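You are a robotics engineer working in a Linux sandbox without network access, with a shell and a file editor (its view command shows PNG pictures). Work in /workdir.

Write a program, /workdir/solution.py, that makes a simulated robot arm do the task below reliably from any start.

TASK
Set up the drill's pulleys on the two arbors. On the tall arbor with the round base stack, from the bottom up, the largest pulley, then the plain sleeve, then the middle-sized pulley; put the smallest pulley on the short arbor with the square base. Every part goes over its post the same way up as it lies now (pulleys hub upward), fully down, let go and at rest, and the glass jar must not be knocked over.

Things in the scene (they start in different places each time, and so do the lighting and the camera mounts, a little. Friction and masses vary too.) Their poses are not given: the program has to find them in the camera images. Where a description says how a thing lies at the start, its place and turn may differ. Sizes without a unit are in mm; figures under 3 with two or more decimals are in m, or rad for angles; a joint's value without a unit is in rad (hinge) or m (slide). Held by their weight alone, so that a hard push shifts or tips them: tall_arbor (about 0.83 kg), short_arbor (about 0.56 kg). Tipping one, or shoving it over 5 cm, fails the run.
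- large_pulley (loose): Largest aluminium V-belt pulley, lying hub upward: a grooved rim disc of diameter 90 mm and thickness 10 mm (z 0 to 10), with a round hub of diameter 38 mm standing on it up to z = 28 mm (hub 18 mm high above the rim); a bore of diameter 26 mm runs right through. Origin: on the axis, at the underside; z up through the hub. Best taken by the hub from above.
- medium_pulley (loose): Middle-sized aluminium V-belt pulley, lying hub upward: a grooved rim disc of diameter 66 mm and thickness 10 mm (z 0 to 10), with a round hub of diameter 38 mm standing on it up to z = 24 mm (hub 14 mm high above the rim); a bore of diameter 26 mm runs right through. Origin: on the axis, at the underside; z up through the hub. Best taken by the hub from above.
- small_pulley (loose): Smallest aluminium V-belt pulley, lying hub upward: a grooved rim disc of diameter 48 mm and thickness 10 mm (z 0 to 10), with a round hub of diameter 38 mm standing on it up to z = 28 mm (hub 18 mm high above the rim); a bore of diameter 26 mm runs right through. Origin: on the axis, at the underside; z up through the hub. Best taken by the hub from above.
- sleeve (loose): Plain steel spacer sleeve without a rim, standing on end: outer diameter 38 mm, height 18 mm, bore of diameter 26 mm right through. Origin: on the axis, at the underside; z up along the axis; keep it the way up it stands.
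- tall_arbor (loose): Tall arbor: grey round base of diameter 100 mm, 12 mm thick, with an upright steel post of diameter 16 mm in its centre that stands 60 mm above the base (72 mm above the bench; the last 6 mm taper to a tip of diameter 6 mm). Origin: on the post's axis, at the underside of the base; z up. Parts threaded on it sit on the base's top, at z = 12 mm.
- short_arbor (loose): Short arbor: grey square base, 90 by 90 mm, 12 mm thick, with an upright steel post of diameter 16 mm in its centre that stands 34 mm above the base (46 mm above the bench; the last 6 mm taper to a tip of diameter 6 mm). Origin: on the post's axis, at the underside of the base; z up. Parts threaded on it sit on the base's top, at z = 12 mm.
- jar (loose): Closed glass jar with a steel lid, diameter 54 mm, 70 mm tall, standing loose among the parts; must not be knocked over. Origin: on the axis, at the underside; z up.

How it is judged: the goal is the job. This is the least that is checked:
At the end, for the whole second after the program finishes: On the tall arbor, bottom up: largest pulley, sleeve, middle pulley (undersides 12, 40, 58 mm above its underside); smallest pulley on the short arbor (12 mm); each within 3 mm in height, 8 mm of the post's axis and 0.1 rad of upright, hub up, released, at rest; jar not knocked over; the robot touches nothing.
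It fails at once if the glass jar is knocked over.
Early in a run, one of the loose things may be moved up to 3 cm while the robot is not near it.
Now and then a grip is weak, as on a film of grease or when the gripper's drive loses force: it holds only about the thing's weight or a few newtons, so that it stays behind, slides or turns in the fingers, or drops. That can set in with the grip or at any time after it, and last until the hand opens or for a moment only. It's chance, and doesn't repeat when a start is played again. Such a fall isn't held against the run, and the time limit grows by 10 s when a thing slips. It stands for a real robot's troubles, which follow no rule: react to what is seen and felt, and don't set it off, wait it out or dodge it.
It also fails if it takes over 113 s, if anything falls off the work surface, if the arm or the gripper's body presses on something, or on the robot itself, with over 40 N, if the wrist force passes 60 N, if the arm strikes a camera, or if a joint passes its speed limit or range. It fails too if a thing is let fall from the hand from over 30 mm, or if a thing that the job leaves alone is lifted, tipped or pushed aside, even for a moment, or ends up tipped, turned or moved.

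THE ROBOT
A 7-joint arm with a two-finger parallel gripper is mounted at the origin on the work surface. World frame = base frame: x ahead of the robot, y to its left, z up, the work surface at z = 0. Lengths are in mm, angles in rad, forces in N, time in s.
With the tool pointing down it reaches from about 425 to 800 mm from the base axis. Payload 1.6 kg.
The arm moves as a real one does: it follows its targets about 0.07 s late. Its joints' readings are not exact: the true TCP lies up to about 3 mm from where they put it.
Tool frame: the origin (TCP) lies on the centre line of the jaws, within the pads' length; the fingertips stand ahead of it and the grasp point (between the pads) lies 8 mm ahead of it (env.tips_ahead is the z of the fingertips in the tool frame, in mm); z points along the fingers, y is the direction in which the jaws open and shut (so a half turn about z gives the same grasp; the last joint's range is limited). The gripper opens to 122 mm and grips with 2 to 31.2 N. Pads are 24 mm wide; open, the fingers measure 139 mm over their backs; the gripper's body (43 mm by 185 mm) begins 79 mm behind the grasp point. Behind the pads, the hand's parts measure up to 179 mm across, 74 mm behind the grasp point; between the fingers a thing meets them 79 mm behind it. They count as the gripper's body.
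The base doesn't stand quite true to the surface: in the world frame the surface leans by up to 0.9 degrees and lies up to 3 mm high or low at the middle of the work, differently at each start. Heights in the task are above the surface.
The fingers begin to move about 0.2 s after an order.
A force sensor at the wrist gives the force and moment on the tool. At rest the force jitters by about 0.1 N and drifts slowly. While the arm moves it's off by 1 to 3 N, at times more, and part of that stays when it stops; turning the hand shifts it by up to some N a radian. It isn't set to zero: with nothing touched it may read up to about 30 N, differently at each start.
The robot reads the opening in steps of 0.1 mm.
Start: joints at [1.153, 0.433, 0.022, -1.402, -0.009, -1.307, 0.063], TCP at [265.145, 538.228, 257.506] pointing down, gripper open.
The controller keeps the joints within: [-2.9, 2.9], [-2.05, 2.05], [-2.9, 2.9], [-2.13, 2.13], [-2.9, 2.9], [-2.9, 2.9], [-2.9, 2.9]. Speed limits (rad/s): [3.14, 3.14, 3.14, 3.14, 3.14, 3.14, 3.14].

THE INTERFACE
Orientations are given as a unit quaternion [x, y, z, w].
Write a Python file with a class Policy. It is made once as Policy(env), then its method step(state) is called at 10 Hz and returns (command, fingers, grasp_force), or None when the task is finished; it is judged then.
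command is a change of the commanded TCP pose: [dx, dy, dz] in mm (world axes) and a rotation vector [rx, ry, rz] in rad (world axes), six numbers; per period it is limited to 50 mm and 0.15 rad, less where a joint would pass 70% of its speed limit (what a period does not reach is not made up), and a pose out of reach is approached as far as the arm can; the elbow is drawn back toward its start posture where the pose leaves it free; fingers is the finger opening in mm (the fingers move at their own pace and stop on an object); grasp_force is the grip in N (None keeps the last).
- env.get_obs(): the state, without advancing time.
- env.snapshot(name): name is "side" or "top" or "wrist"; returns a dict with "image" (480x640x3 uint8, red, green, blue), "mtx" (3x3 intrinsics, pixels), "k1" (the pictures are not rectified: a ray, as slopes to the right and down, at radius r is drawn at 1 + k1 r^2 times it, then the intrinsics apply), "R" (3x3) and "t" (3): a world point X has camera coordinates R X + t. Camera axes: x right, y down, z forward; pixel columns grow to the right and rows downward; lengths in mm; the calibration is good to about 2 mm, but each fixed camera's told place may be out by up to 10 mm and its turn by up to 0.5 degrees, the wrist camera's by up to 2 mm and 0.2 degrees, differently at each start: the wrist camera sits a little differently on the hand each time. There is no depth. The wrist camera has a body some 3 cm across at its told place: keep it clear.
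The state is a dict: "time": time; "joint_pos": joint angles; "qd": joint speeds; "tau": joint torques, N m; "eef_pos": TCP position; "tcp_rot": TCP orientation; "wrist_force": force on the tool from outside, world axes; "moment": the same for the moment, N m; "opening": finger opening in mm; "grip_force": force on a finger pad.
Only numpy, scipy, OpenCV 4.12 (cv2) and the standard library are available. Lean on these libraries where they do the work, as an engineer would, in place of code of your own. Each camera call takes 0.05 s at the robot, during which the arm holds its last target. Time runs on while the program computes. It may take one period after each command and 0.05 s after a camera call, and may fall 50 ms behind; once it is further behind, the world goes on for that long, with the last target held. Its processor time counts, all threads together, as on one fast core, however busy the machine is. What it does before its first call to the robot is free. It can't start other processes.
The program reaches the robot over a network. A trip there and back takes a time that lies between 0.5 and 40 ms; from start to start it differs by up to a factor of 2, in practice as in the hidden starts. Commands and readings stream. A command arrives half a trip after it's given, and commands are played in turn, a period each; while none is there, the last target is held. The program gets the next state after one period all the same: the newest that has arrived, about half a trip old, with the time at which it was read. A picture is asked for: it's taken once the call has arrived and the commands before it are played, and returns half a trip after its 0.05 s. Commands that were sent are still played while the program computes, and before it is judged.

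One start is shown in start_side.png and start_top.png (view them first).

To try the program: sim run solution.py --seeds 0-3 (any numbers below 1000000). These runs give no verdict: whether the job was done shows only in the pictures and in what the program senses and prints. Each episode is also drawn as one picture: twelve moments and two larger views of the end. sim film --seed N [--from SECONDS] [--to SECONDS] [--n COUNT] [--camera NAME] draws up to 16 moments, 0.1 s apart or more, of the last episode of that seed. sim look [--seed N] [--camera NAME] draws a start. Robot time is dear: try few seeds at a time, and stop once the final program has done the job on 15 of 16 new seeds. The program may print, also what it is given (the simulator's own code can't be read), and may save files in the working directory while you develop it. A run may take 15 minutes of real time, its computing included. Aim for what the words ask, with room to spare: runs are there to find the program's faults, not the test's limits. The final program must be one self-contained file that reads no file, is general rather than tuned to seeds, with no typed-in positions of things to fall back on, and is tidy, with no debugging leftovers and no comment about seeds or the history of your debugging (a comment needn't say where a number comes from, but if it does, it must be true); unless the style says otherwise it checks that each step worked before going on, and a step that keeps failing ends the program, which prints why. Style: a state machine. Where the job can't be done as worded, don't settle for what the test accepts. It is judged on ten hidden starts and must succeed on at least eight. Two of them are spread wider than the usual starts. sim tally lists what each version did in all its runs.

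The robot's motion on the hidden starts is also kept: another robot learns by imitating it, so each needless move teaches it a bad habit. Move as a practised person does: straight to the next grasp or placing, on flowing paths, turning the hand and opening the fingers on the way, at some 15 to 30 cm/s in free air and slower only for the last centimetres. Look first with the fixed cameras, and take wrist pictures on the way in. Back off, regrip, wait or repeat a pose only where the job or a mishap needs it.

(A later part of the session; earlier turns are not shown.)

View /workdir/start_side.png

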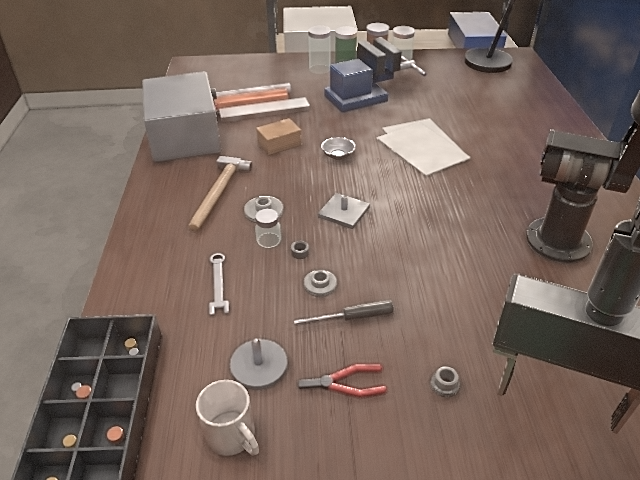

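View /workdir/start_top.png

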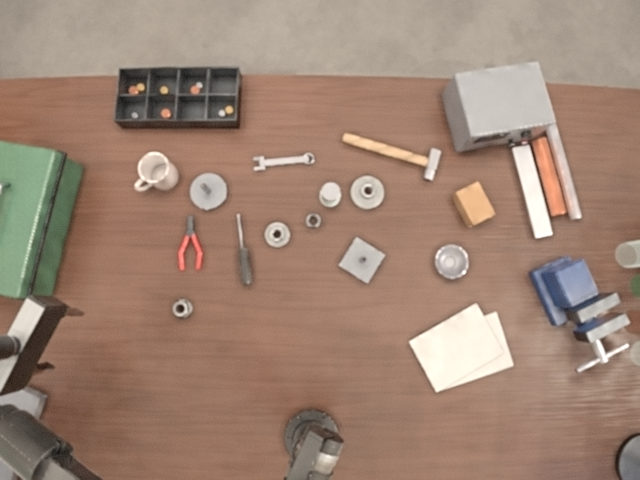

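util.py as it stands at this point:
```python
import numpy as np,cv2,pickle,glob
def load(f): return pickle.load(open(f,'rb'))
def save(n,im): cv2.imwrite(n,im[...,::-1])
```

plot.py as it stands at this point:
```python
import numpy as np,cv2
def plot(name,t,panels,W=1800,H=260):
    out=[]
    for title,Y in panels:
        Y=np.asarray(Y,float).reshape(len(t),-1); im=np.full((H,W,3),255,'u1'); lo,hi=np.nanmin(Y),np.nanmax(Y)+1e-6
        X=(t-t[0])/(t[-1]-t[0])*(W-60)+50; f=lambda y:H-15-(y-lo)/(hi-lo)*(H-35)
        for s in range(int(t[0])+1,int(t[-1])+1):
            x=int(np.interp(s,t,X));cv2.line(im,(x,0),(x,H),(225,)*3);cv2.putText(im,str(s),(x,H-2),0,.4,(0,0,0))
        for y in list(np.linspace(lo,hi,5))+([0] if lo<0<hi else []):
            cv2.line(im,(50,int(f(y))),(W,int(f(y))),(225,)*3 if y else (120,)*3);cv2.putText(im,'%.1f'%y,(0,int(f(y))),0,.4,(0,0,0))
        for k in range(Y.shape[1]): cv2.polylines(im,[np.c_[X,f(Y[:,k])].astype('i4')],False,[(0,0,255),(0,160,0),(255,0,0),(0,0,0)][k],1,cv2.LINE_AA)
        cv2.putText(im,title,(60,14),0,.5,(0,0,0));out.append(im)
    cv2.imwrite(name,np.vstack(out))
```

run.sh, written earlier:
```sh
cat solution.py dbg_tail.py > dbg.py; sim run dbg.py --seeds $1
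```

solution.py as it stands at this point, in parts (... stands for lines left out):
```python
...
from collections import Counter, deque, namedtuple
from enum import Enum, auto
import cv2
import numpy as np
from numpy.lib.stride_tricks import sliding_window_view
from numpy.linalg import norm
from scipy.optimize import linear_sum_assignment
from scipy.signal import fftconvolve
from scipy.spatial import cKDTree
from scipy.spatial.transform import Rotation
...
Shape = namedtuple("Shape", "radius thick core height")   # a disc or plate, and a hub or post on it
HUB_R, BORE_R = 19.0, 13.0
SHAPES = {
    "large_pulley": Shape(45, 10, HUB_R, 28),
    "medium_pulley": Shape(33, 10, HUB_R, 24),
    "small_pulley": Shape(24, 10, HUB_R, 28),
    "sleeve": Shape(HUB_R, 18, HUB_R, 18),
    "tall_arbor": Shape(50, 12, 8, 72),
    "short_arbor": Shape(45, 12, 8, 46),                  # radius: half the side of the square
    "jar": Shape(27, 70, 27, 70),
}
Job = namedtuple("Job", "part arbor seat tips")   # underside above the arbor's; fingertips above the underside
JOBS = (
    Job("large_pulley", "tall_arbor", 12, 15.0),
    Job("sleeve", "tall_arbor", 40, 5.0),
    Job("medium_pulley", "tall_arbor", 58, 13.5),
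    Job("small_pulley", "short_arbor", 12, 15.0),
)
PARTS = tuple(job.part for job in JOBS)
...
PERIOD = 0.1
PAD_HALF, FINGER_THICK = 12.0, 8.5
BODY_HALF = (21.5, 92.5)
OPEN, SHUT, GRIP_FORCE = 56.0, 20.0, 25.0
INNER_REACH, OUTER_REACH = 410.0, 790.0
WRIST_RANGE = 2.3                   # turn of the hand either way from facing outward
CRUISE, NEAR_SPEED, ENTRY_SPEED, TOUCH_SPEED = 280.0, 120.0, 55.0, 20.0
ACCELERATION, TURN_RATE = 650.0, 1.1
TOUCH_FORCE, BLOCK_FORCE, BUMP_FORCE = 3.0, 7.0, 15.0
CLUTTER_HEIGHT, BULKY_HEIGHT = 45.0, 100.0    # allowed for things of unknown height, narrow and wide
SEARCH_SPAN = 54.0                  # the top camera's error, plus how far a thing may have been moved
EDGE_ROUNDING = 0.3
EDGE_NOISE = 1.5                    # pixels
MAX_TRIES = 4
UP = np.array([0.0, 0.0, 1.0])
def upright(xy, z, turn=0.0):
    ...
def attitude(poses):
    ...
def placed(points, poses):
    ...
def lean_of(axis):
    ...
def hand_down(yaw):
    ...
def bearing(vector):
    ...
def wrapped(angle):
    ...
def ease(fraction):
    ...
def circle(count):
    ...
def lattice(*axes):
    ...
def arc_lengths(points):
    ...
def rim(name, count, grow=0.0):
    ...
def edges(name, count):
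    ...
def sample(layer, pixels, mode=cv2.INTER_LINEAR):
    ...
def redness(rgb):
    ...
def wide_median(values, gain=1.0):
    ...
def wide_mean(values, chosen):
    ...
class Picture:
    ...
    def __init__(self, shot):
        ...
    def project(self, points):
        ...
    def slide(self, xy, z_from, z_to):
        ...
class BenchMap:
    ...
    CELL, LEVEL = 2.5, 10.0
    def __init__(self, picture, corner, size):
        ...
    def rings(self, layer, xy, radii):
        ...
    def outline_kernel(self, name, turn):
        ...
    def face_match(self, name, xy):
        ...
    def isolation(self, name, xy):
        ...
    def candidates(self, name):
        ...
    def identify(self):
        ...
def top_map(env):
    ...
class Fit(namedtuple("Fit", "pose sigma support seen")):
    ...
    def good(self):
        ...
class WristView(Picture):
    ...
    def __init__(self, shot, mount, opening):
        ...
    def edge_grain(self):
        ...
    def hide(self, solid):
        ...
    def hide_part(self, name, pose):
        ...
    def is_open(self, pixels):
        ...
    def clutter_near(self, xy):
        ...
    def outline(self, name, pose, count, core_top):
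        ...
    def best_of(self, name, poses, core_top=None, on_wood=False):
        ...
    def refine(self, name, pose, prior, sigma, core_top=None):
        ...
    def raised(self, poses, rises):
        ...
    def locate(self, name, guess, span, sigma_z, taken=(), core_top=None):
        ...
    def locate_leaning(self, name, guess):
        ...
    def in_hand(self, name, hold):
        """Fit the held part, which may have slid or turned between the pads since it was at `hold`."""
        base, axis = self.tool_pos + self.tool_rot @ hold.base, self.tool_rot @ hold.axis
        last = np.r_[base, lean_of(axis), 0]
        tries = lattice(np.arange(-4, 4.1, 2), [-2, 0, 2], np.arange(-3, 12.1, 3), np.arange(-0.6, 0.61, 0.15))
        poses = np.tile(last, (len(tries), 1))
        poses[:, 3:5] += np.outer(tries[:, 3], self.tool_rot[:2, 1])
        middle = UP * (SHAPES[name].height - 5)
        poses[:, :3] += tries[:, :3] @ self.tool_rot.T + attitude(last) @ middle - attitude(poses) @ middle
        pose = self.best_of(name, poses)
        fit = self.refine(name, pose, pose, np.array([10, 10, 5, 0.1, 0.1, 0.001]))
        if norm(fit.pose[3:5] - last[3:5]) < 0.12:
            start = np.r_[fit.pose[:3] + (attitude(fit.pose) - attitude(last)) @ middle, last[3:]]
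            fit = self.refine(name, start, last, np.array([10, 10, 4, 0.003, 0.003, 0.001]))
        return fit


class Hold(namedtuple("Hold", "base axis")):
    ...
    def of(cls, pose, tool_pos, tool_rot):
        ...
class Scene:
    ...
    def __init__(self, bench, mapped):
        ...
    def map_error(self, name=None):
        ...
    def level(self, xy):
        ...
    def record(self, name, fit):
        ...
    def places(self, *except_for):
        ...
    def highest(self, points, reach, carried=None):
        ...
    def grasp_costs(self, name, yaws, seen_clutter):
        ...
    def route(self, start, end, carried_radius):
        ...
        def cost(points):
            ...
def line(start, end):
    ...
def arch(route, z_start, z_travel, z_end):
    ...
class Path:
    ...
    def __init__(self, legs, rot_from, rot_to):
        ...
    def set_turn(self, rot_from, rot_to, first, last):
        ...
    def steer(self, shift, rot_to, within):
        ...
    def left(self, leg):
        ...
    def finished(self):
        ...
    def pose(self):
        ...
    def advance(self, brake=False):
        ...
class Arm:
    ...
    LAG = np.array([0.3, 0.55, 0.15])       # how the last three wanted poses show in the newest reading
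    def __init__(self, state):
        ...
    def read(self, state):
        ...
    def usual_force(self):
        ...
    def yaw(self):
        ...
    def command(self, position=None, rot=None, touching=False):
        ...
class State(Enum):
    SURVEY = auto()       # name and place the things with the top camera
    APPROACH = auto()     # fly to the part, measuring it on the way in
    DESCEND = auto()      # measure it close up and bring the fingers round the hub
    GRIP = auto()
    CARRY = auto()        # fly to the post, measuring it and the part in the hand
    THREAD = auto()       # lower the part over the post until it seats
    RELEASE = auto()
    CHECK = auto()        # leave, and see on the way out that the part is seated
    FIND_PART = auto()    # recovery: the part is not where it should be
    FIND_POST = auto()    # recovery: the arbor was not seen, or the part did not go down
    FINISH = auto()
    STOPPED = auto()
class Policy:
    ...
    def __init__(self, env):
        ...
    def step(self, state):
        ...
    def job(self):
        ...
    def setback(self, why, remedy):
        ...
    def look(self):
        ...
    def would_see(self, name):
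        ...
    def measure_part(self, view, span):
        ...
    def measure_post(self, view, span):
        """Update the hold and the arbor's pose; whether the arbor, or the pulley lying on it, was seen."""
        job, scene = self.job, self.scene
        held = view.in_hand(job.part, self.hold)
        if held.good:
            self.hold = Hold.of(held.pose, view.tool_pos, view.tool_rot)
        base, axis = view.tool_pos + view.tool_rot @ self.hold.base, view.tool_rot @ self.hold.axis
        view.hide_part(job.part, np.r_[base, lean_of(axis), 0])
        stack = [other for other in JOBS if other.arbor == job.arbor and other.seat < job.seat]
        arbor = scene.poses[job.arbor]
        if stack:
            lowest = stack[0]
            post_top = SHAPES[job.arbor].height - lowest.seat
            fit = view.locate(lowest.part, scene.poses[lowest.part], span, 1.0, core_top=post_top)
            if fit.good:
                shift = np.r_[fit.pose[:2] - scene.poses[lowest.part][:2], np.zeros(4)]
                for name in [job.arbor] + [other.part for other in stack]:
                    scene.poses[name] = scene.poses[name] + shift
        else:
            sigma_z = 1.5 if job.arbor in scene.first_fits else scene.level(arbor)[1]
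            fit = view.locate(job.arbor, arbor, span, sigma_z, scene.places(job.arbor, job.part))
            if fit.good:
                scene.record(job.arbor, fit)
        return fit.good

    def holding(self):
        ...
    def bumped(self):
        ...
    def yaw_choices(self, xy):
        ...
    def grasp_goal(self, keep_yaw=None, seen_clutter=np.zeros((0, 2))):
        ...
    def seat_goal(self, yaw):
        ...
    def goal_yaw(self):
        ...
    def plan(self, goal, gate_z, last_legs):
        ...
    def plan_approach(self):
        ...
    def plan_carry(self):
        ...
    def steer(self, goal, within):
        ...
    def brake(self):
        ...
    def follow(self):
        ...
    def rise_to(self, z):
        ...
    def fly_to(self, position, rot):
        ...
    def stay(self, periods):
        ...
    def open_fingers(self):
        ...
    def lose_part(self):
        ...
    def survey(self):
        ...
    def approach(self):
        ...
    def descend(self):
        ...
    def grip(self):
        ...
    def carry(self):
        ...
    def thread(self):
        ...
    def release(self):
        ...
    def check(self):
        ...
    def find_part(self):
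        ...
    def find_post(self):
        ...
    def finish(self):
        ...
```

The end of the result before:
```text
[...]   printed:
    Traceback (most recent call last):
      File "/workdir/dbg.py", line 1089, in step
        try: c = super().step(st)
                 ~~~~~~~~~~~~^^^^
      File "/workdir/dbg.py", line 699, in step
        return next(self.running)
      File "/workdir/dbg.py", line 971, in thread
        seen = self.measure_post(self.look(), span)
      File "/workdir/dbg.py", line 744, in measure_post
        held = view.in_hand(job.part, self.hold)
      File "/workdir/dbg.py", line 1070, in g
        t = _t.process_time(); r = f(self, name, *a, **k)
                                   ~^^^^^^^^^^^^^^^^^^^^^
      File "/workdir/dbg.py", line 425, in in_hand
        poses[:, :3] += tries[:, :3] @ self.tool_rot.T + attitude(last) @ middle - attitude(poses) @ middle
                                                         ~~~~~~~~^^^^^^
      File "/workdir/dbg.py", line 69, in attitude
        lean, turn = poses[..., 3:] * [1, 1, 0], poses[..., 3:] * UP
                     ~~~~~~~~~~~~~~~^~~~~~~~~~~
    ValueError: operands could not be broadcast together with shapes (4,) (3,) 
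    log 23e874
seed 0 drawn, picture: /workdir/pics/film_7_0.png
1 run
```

```bash
cd /workdir; sed -i 's/lean_of(axis), 0\]/lean_of(axis)]/' solution.py; bash run.sh 0; python3 ana.py 23e874
```

View /workdir/m.png

View /workdir/m1.png

```text
seed 0: ran (32.57 s, 0.12 s of it while the program computed)
  peaks (forces smoothed over 0.04 s; joint_speed as a share of its limit): {'wrist_N': 13.38, 'joint_speed': 0.48}
  printed:
    t=5.8 large_pulley is not over its post; going to CARRY
    t=12.1 sleeve slipped from the fingers; going to FIND_PART
    t=16.5 tall_arbor is not under the hand; going to FIND_POST
    all four parts are seated
    log 23e874
seed 0 drawn, picture: /workdir/pics/film_8_0.png
1 run
  2.5 APPROACH  locate   large_pulley  [619.9 -21.6   3.5] [ 0. -0.] [0.2 0.4 0.7] sup 0.94 seen 1.00 dt 0.020 d [-7.6  3.4  3.5]
  3.2 DESCEND   locate   large_pulley  [619.8 -22.7   4.4] [ 0. -0.] [0.3 0.2 0.7] sup 0.81 seen 0.91 dt 0.008 d [-0.1 -1.2  0.9]
  5.6 THREAD    in_hand  large_pulley  [ 536.5 -162.8   91.4] [-0.1 -0.1] [0.3 0.2 0.5] sup 0.72 seen 0.69 dt 0.016 [ 1.   0.8 32.1] was [ 1.3  0.  30.7]
  5.6 THREAD    locate   tall_arbor    [ 546.6 -148.9    2.6] [0. 0.] [0.3 0.4 1.8] sup 1.00 seen 0.48 dt 0.016 d [11.7 10.1 -0.4]
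  6.3 THREAD    in_hand  large_pulley  [ 546.3 -149.7   87.3] [-0.1 -0.3] [0.3 0.2 0.5] sup 0.77 seen 0.69 dt 0.016 [ 1.   0.8 32.2] was [ 1.   0.8 32.1]
  6.3 THREAD    locate   tall_arbor    [ 546.8 -148.9    2.4] [0. 0.] [0.3 0.4 1.4] sup 1.00 seen 0.40 dt 0.004 d [ 0.2  0.  -0.2]
  8.1 CHECK     locate   large_pulley  [ 547.1 -151.    14.5] [ 0. -0.] [0.3 0.2 0.6] sup 0.75 seen 0.89 dt 0.004 d [ 0.3 -2.1  0.2]
  9.9 APPROACH  locate   sleeve        [625.3 306.3   5.4] [0. 0.] [0.7 1.1 2. ] sup 0.74 seen 1.00 dt 0.016 d [-13.   -9.7   2.3]
 10.6 DESCEND   locate   sleeve        [627.2 305.4   8.2] [0. 0.] [0.5 0.2 1.1] sup 0.85 seen 1.00 dt 0.008 d [ 2.  -0.9  2.8]
 12.4 FIND_PART locate   sleeve        [620.9 297.1   8.5] [0. 0.] [0.7 0.3 1.5] sup 0.94 seen 1.00 dt 0.068 d [-6.1 -4.6  3.8]
 12.4 APPROACH  locate   sleeve        [621.1 297.1   9. ] [0. 0.] [0.6 0.2 1.3] sup 0.92 seen 1.00 dt 0.016 d [ 0.2 -0.   0.6]
 12.9 DESCEND   locate   sleeve        [621.1 297.3   9.1] [0. 0.] [0.5 0.2 1.2] sup 0.89 seen 1.00 dt 0.008 d [0.  0.2 0. ]
 15.6 CARRY     in_hand  sleeve        [570.1 -11.3 101.8] [-0.  -0.1] [0.7 0.3 1.1] sup 0.80 seen 0.70 dt 0.012 [-1.9  1.1 27.5] was [-1.3  0.  24.6]
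 15.6 CARRY     locate   large_pulley  [ 548.5 -149.6   14.6] [ 0. -0.] [0.4 0.4 0.7] sup 0.96 seen 1.00 dt 0.012 d [1.3 1.4 0. ]
 16.3 THREAD    in_hand  sleeve        [ 550.4 -145.5   94. ] [-0.1 -0.6] [0.7 0.3 1.2] sup 0.77 seen 0.71 dt 0.012 [-2.1  1.1 27.8] was [-1.9  1.1 27.5]
 16.3 THREAD    locate   large_pulley  [ 553.7 -150.9   14.6] [-0. -0.] [0.4 0.4 0.9] sup 0.59 seen 0.75 dt 0.004 d [ 5.2 -1.3  0. ]
 17.8 FIND_POST in_hand  sleeve        [ 475.4 -121.1  102. ] [-0.1 -0.5] [0.7 0.3 1.2] sup 0.69 seen 0.71 dt 0.012 [-2.3  1.1 28.1] was [-2.1  1.1 27.8]
 17.8 FIND_POST locate   large_pulley  [ 547.1 -150.4   14.8] [ 0. -0.] [0.3 0.2 0.6] sup 0.87 seen 1.00 dt 0.016 d [-1.3 -0.7  0.3]
 18.1 CARRY     in_hand  sleeve        [ 468.9 -118.6  102.8] [0.2 0.9] [0.7 0.3 1.1] sup 0.83 seen 0.71 dt 0.016 [-2.3  1.1 28.1] was [-2.3  1.1 28.1]
 18.1 CARRY     locate   large_pulley  [ 547.1 -150.3   14.7] [ 0. -0.] [0.2 0.2 0.6] sup 0.85 seen 1.00 dt 0.008 d [-0.   0.1  0.2]
 18.8 THREAD    in_hand  sleeve        [ 545.8 -148.1   89. ] [-0. -0.] [0.7 0.3 1.2] sup 0.80 seen 0.71 dt 0.012 [-2.1  1.2 27.8] was [-2.3  1.1 28.1]
 18.8 THREAD    locate   large_pulley  [ 553.4 -151.    14.6] [-0. -0.] [0.4 0.4 0.9] sup 0.63 seen 0.80 dt 0.004 d [ 6.3 -0.7  0.1]
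 20.4 CHECK     locate   sleeve        [ 551.  -149.6   40.4] [ 0. -0.] [0.6 0.2 1. ] sup 0.78 seen 1.00 dt 0.008 d [-2.1 -0.6 -2. ]
 20.9 APPROACH  locate   medium_pulley [ 634.6 -304.9    2.6] [-0. -0.] [0.2 0.4 0.9] sup 0.89 seen 1.00 dt 0.020 d [ 4.7 -0.8  0.6]
 21.6 DESCEND   locate   medium_pulley [ 634.5 -306.7    2.7] [ 0. -0.] [0.4 0.2 0.9] sup 0.75 seen 0.96 dt 0.004 d [-0.1 -1.8  0.1]
 24.0 THREAD    in_hand  medium_pulley [ 556.5 -145.4   86.9] [ 0.1 -0. ] [0.5 0.4 0.9] sup 0.60 seen 0.64 dt 0.012 [-0.3  1.  31.4] was [ 0.3  0.  30.3]
 24.0 THREAD    locate   large_pulley  [ 554.2 -151.8   14.6] [ 0. -0.] [0.4 0.4 1. ] sup 0.67 seen 0.65 dt 0.004 d [ 0.8 -0.8  0.1]
 25.1 CHECK     locate   medium_pulley [ 551.6 -150.9   60.2] [0. 0.] [0.4 0.2 0.7] sup 0.85 seen 0.89 dt 0.008 d [-2.3 -1.2 -0.1]
 26.3 APPROACH  locate   small_pulley  [541.7 138.    3.9] [-0. -0.] [0.6 0.6 1.6] sup 0.64 seen 0.75 dt 0.016 d [-3.1 -2.5  0.1]
 26.7 DESCEND   locate   small_pulley  [542.  137.6   4. ] [-0. -0.] [0.5 0.3 1.2] sup 0.74 seen 1.00 dt 0.008 d [ 0.3 -0.4  0.1]
 28.9 THREAD    in_hand  small_pulley  [424.2  54.1  65.2] [-0.   0.2] [0.7 0.5 1.3] sup 0.54 seen 0.64 dt 0.012 [ 0.9  1.6 33.7] was [ 0.3  0.  33.6]
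 28.9 THREAD    locate   short_arbor   [421.7  50.6   3.9] [-0.  0.] [0.3 0.2 0.9] sup 1.00 seen 0.62 dt 0.016 d [ 1.7 -4.6  0.6]
 30.6 CHECK     locate   small_pulley  [422.8  51.1  14.3] [-0. -0.] [0.5 0.3 1. ] sup 0.60 seen 0.97 dt 0.008 d [ 1.1  0.5 -1.6]
 30.8 CHECK     locate   small_pulley  [422.8  51.2  14.1] [-0. -0.] [0.5 0.3 1.2] sup 0.62 seen 1.00 dt 0.004 d [ 1.1  0.6 -1.8]
3.2 DESCEND pos-goal [-0.7  1.7 45.5] F [-0.  -1.   0.4] op 56.0 g 0.0 trim [-5.1  4.7 -4.9]
3.9 GRIP pos-goal [-0.5 -1.9 -0.3] F [ 0.2  0.1 -0.2] op 56.0 g 0.0 trim [-5.2  0.7 -3.1]
4.3 CARRY pos-goal [-0.5  2.2 -3.3] F [ 0.  -0.1  0.1] op 38.2 g 25.0 trim [-5.   1.1 -1.6]
5.6 THREAD pos-goal [ 2.4 -3.2 78.5] F [-0.6  0.5 -2.3] op 38.2 g 25.0 trim [-1.6  1.1 -3.6]
5.8 CARRY pos-goal [ 3.3 -1.3 75.6] F [ 0.1 -0.2 -1.6] op 38.2 g 25.0 trim [-2.3  1.6 -4. ]
6.3 THREAD pos-goal [-2.1 -0.8 73.2] F [-0.5 -0.5 -1.8] op 38.2 g 25.0 trim [-4.9 -1.4 -3.2]
7.5 RELEASE pos-goal [ 0.2 -2.1 -0.7] F [-0.8  0.7  5.7] op 38.2 g 25.0 trim [-5.1 -1.7 -3.3]
7.8 CHECK pos-goal [ 1.1 -2.4 -3. ] F [ 1.1 -0.1 -1.3] op 47.5 g 0.0 trim [-5.4 -1.1 -2.8]
8.1 APPROACH pos-goal [ -98.1 -463.3   31.4] F [-1.3  0.6 -0.2] op 56.0 g 0.0 trim [-3.3 -0.4 -2.2]
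10.6 DESCEND pos-goal [-0.7 -1.9 39.9] F [ 0.3 -0.1 -0. ] op 56.0 g 0.0 trim [-5.4 -2.1 -8.2]
11.1 GRIP pos-goal [-0.1 -0.8 -1.6] F [ 0.  -0.4  0.1] op 56.0 g 0.0 trim [-5.2 -1.9 -5.9]
11.5 CARRY pos-goal [-0.8 -2.3 -2.8] F [-0.2  0.3  1.6] op 38.1 g 25.0 trim [-5.  -0.5 -3.6]
12.1 FIND_PART pos-goal [ 80.1 439.2  35.3] F [-0.8 -0.8  1.4] op 20.0 g 0.0 trim [-3.8  2.4 -2.7]
12.4 APPROACH pos-goal [ 81.8 436.4  35.8] F [0.  0.4 0.5] op 54.9 g 0.0 trim [-6.1  3.5 -3.5]
12.9 DESCEND pos-goal [ 0.4  2.1 56.1] F [-0.1 -0.3  1.6] op 56.0 g 0.0 trim [-5.5  0.9 -3.7]
13.5 GRIP pos-goal [ 0.5 -0.   1.4] F [ 0.1  0.6 -0.3] op 56.0 g 0.0 trim [-4.4 -1.6 -2.6]
13.9 CARRY pos-goal [ 0.9 -1.2  0.6] F [-0.   0.5  0.6] op 37.5 g 25.0 trim [-4.6 -1.3 -2.9]
16.3 THREAD pos-goal [ 1.6  2.1 53.4] F [ 0.2 -1.4 -0.5] op 37.5 g 25.0 trim [-3.2  4.9 -6. ]
16.5 FIND_POST pos-goal [ 0.8  2.6 44.5] F [-0.4  0.  -0. ] op 37.5 g 25.0 trim [-3.4  4.6 -5.7]
17.8 CARRY pos-goal [ 2.7 -1.8  3.1] F [-0.1  0.  -1. ] op 37.5 g 25.0 trim [-4.5  0.1 -5.3]
18.8 THREAD pos-goal [-1.2  0.2 47.6] F [ 1.2  0.6 -0.4] op 37.5 g 25.0 trim [-5.6  1.2 -3.7]
19.8 RELEASE pos-goal [-0.6 -0.9 -0.4] F [-1.3  0.3  3. ] op 37.5 g 25.0 trim [-5.5  0.6 -3.2]
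20.1 CHECK pos-goal [ 3.  -0.8 -1.1] F [ 2.9 -0.4 -1.3] op 46.8 g 0.0 trim [-6.3  0.8 -3.1]
20.4 APPROACH pos-goal [-79.2 158.1  45.8] F [ 0.3 -0.3 -0.4] op 56.0 g 0.0 trim [-4.7 -0.9 -2.7]
21.6 DESCEND pos-goal [-3.1 -3.2 43. ] F [ 0.2 -0.1  0.2] op 56.0 g 0.0 trim [-5.9  1.2 -7. ]
22.2 GRIP pos-goal [ 2.4  6.4 -1.3] F [ 0.2  0.3 -0.2] op 56.0 g 0.0 trim [-7.4 -1.4 -4.9]
22.6 CARRY pos-goal [-3.5 -4.6 -2.2] F [-0.1  0.   0.9] op 37.9 g 25.0 trim [-6.  -0.  -3.3]
24.0 THREAD pos-goal [ 5.   4.2 28.7] F [ 0.   0.4 -1.6] op 37.9 g 25.0 trim [-4.  -1.2 -4.5]
24.6 RELEASE pos-goal [-0.9 -0.9  1.5] F [-1.1  1.   4. ] op 37.9 g 25.0 trim [-4.9 -1.2 -4.7]
24.9 CHECK pos-goal [ 3.2 -3.1  0.2] F [ 2.  -1.  -0.2] op 47.2 g 0.0 trim [-5.7 -0.4 -4.5]
25.1 APPROACH pos-goal [   2.9 -291.3   62.1] F [-0.9 -0.5 -0.1] op 56.0 g 0.0 trim [-4.1  1.  -3.6]
26.7 DESCEND pos-goal [ 4.4 -0.8 52.3] F [1.7 0.3 0.1] op 56.0 g 0.0 trim [-7.2 -0.4 -5.7]
27.4 GRIP pos-goal [-0.3  1.6 -0.1] F [ 0.2 -0.3 -0.2] op 56.0 g 0.0 trim [-5.6 -1.3 -3.6]
27.8 CARRY pos-goal [-0.7 -0.5 -0.4] F [-0.  -0.  -0.4] op 37.7 g 25.0 trim [-5.  -1.5 -3.2]
28.9 THREAD pos-goal [ 5.2  0.8 50.8] F [-0.6 -0.1 -1.1] op 37.7 g 25.0 trim [-1.9  2.3 -3.2]
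30.0 RELEASE pos-goal [ 1.5  1.4 -0.9] F [-0.6  0.3 10.3] op 37.7 g 25.0 trim [-4.2  1.9 -3.3]
30.3 CHECK pos-goal [-1.2  1.1 -2.4] F [-1.1  0.3 -0.2] op 47.0 g 0.0 trim [-3.9  1.6 -3. ]
30.8 FINISH pos-goal [-0.3  0.7 31.9] F [-0.5  1.  -1.2] op 56.0 g 0.0 trim [-2.2  1.  -2.8]
31.3 STOPPED pos-goal [ 2.   0.4 64.4] F [-0.   0.   0.2] op 56.0 g 0.0 trim [-3.7  0.4 -3.6]
cpu max [0.04, 0.044, 0.045, 0.132, 0.284]
```

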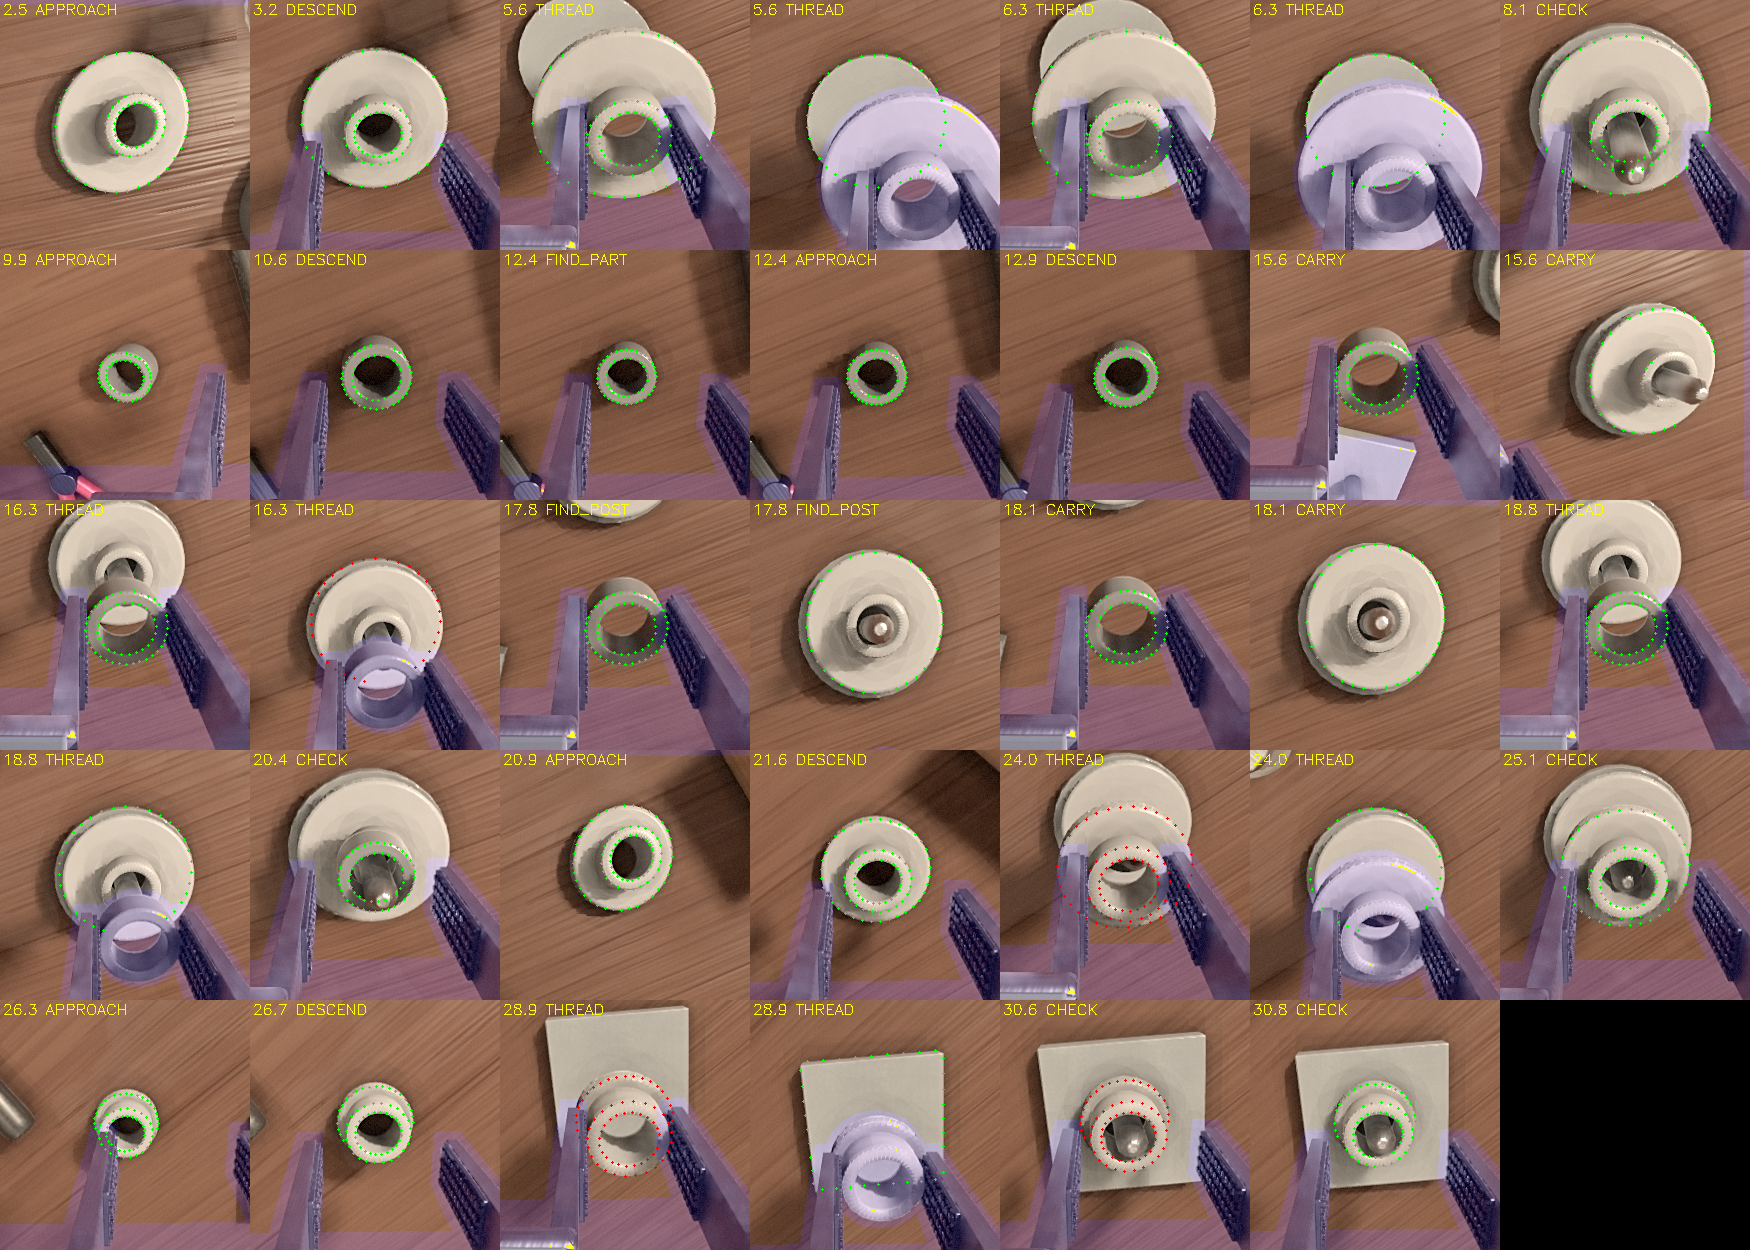

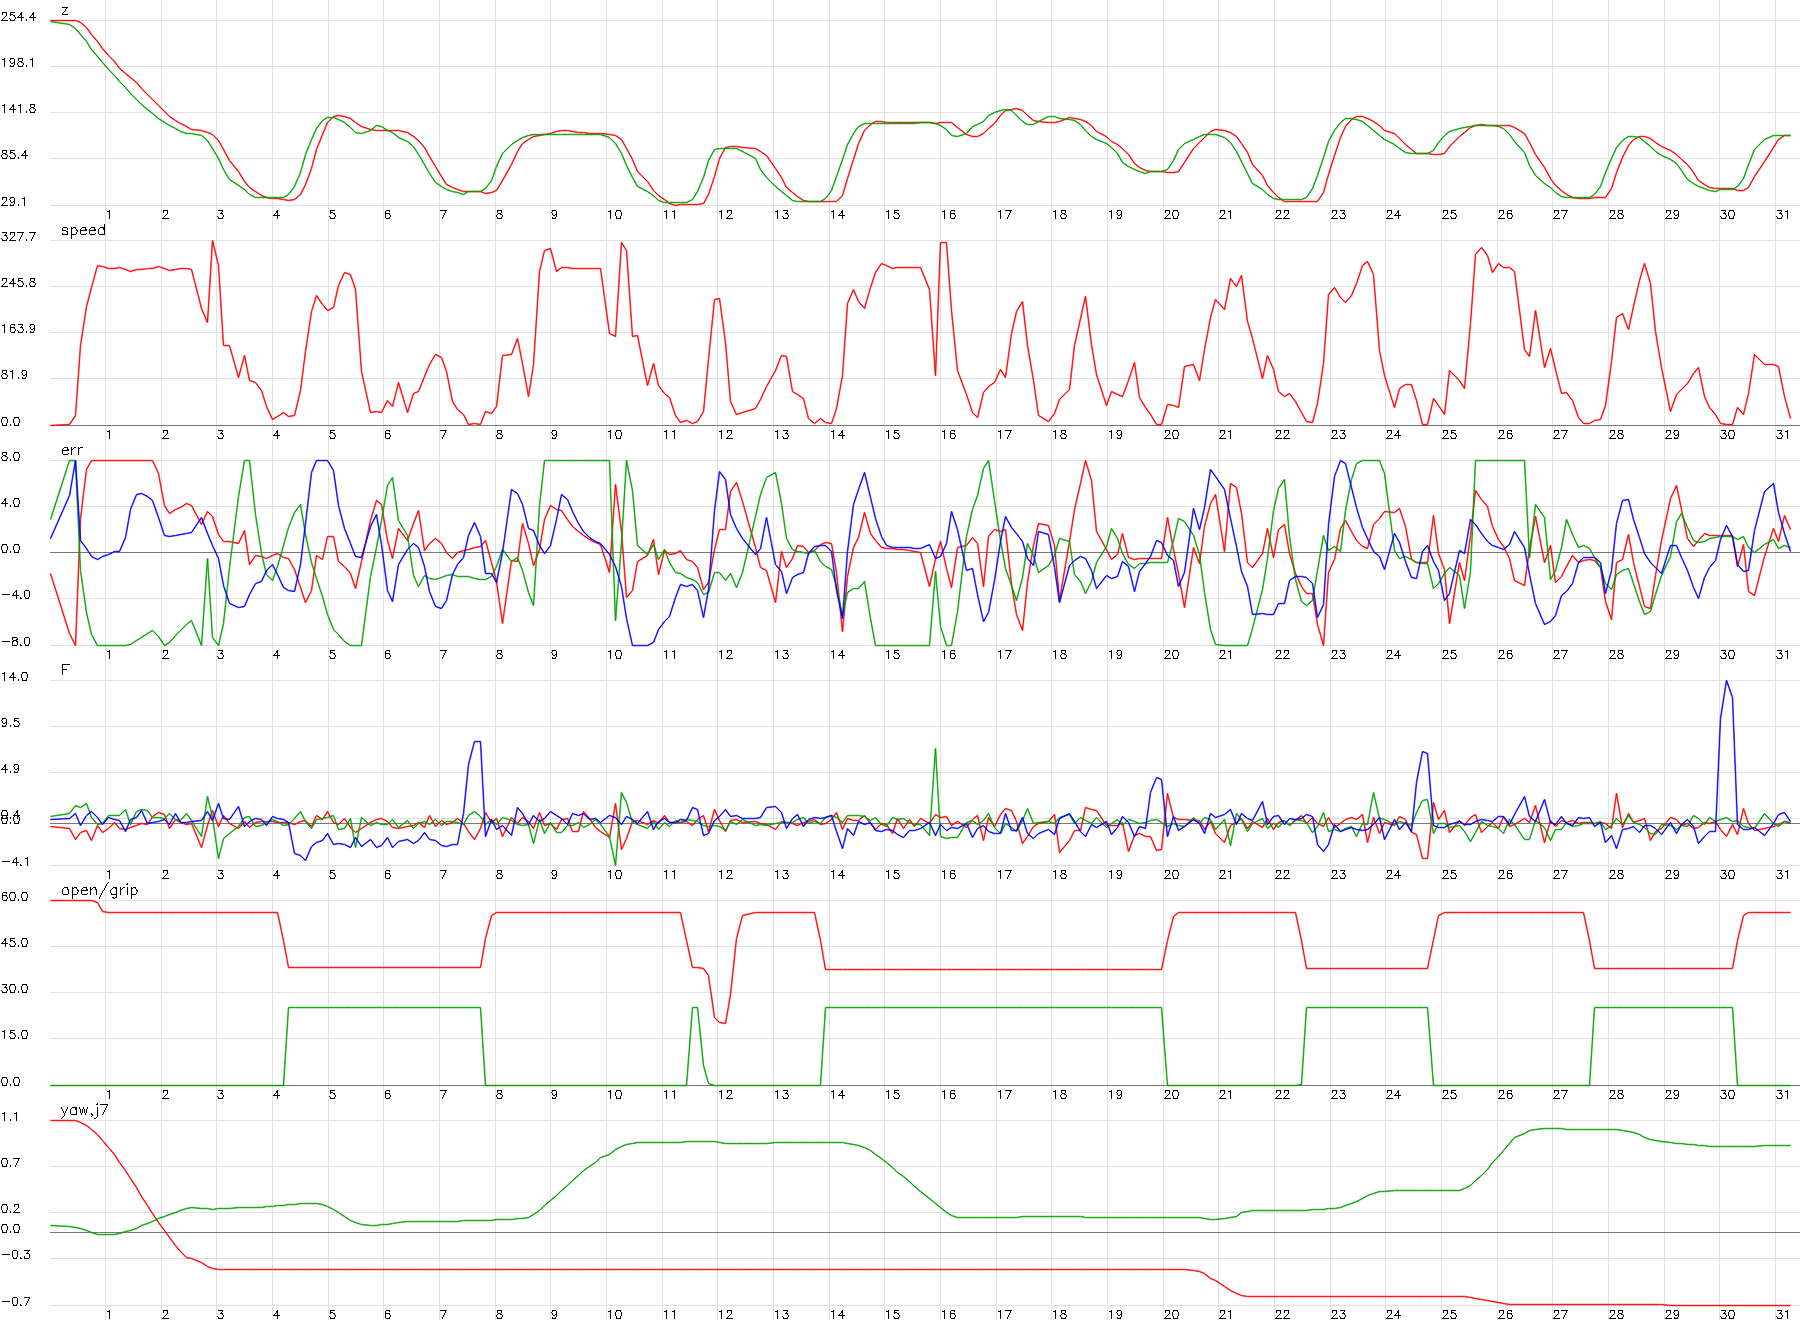

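```bash
cd /workdir; cat > sysid.py <<'E'
from util import *
from scipy.optimize import least_squares
from scipy import signal
from plot import plot
import sys
def data(f):
    L=load(f)['log'];t=np.array([l[0]['time'] for l in L]);m=np.array([l[0]['eef_pos'] for l in L])
    u=np.array([l[2]+l[3] for l in L]) if '/r' in f else np.array([l[1] for l in L])
    u=u-m[0]+[265.145,538.228,257.506]
    tt=np.c_[t[1:]-.1,t[1:]-1e-4].ravel();uu=np.stack([np.vstack([[265.145,538.228,257.506],u[:-2]]),u[:-1]],1).reshape(-1,3)
    pol=lambda p:np.c_[np.hypot(p[:,0],p[:,1]),np.arctan2(p[:,1],p[:,0])*570,p[:,2]]
    return t,pol(m),np.maximum.accumulate(tt),pol(uu)
def sim(p,D,k):
    t,m,tt,uu=D;g=np.arange(0,t[-1]+.1,.005);u=np.interp(g-p[3],tt,uu[:,k]);w,z,a=p[:3]
    b,A=signal.bilinear([a*w*w,w*w],[1,2*z*w,w*w],200);y=signal.lfilter(b,A,u-u[0])+u[0]
    return np.interp(t,g,y)
for f in sys.argv[1:]:
  D=data(f);R=[]
  for k in range(3):
    r=least_squares(lambda p:(sim(p,D,k)-D[1][:,k])[5:],[14,.4,0.01,.03],loss='soft_l1');print(f,k,r.x.round(3),r.fun.std().round(2));R.append(D[1][:,k]-sim(r.x,D,k))
plot('m1.png',D[0],[('res r,t,z',np.array(R).T),('vel',np.gradient(D[1],D[0],axis=0))],H=400)
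E
python3 sysid.py data/ecd4149.pkl data/e23e874.pkl data/r23e874.pkl
```

View /workdir/m1.png

```text
data/ecd4149.pkl 0 [3.4379e+01 3.9300e-01 3.4000e-02 9.2000e-02] 1.53
data/ecd4149.pkl 1 [15.377  0.287  0.059  0.099] 2.12
data/ecd4149.pkl 2 [18.121  1.582  0.152  0.083] 1.87
data/e23e874.pkl 0 [ 3.7481e+01  5.2700e-01 -4.9000e-02  5.0000e-03] 1.64
data/e23e874.pkl 1 [1.243e+01 3.010e-01 1.000e-03 2.300e-02] 1.88
data/e23e874.pkl 2 [10.762  9.604  1.842  0.107] 1.99
data/r23e874.pkl 0 [15.194 12.915  1.7    0.082] 1.93
data/r23e874.pkl 1 [14.099  0.329 -0.05  -0.025] 2.1
data/r23e874.pkl 2 [20.661  7.913  0.786  0.102] 2.21
```

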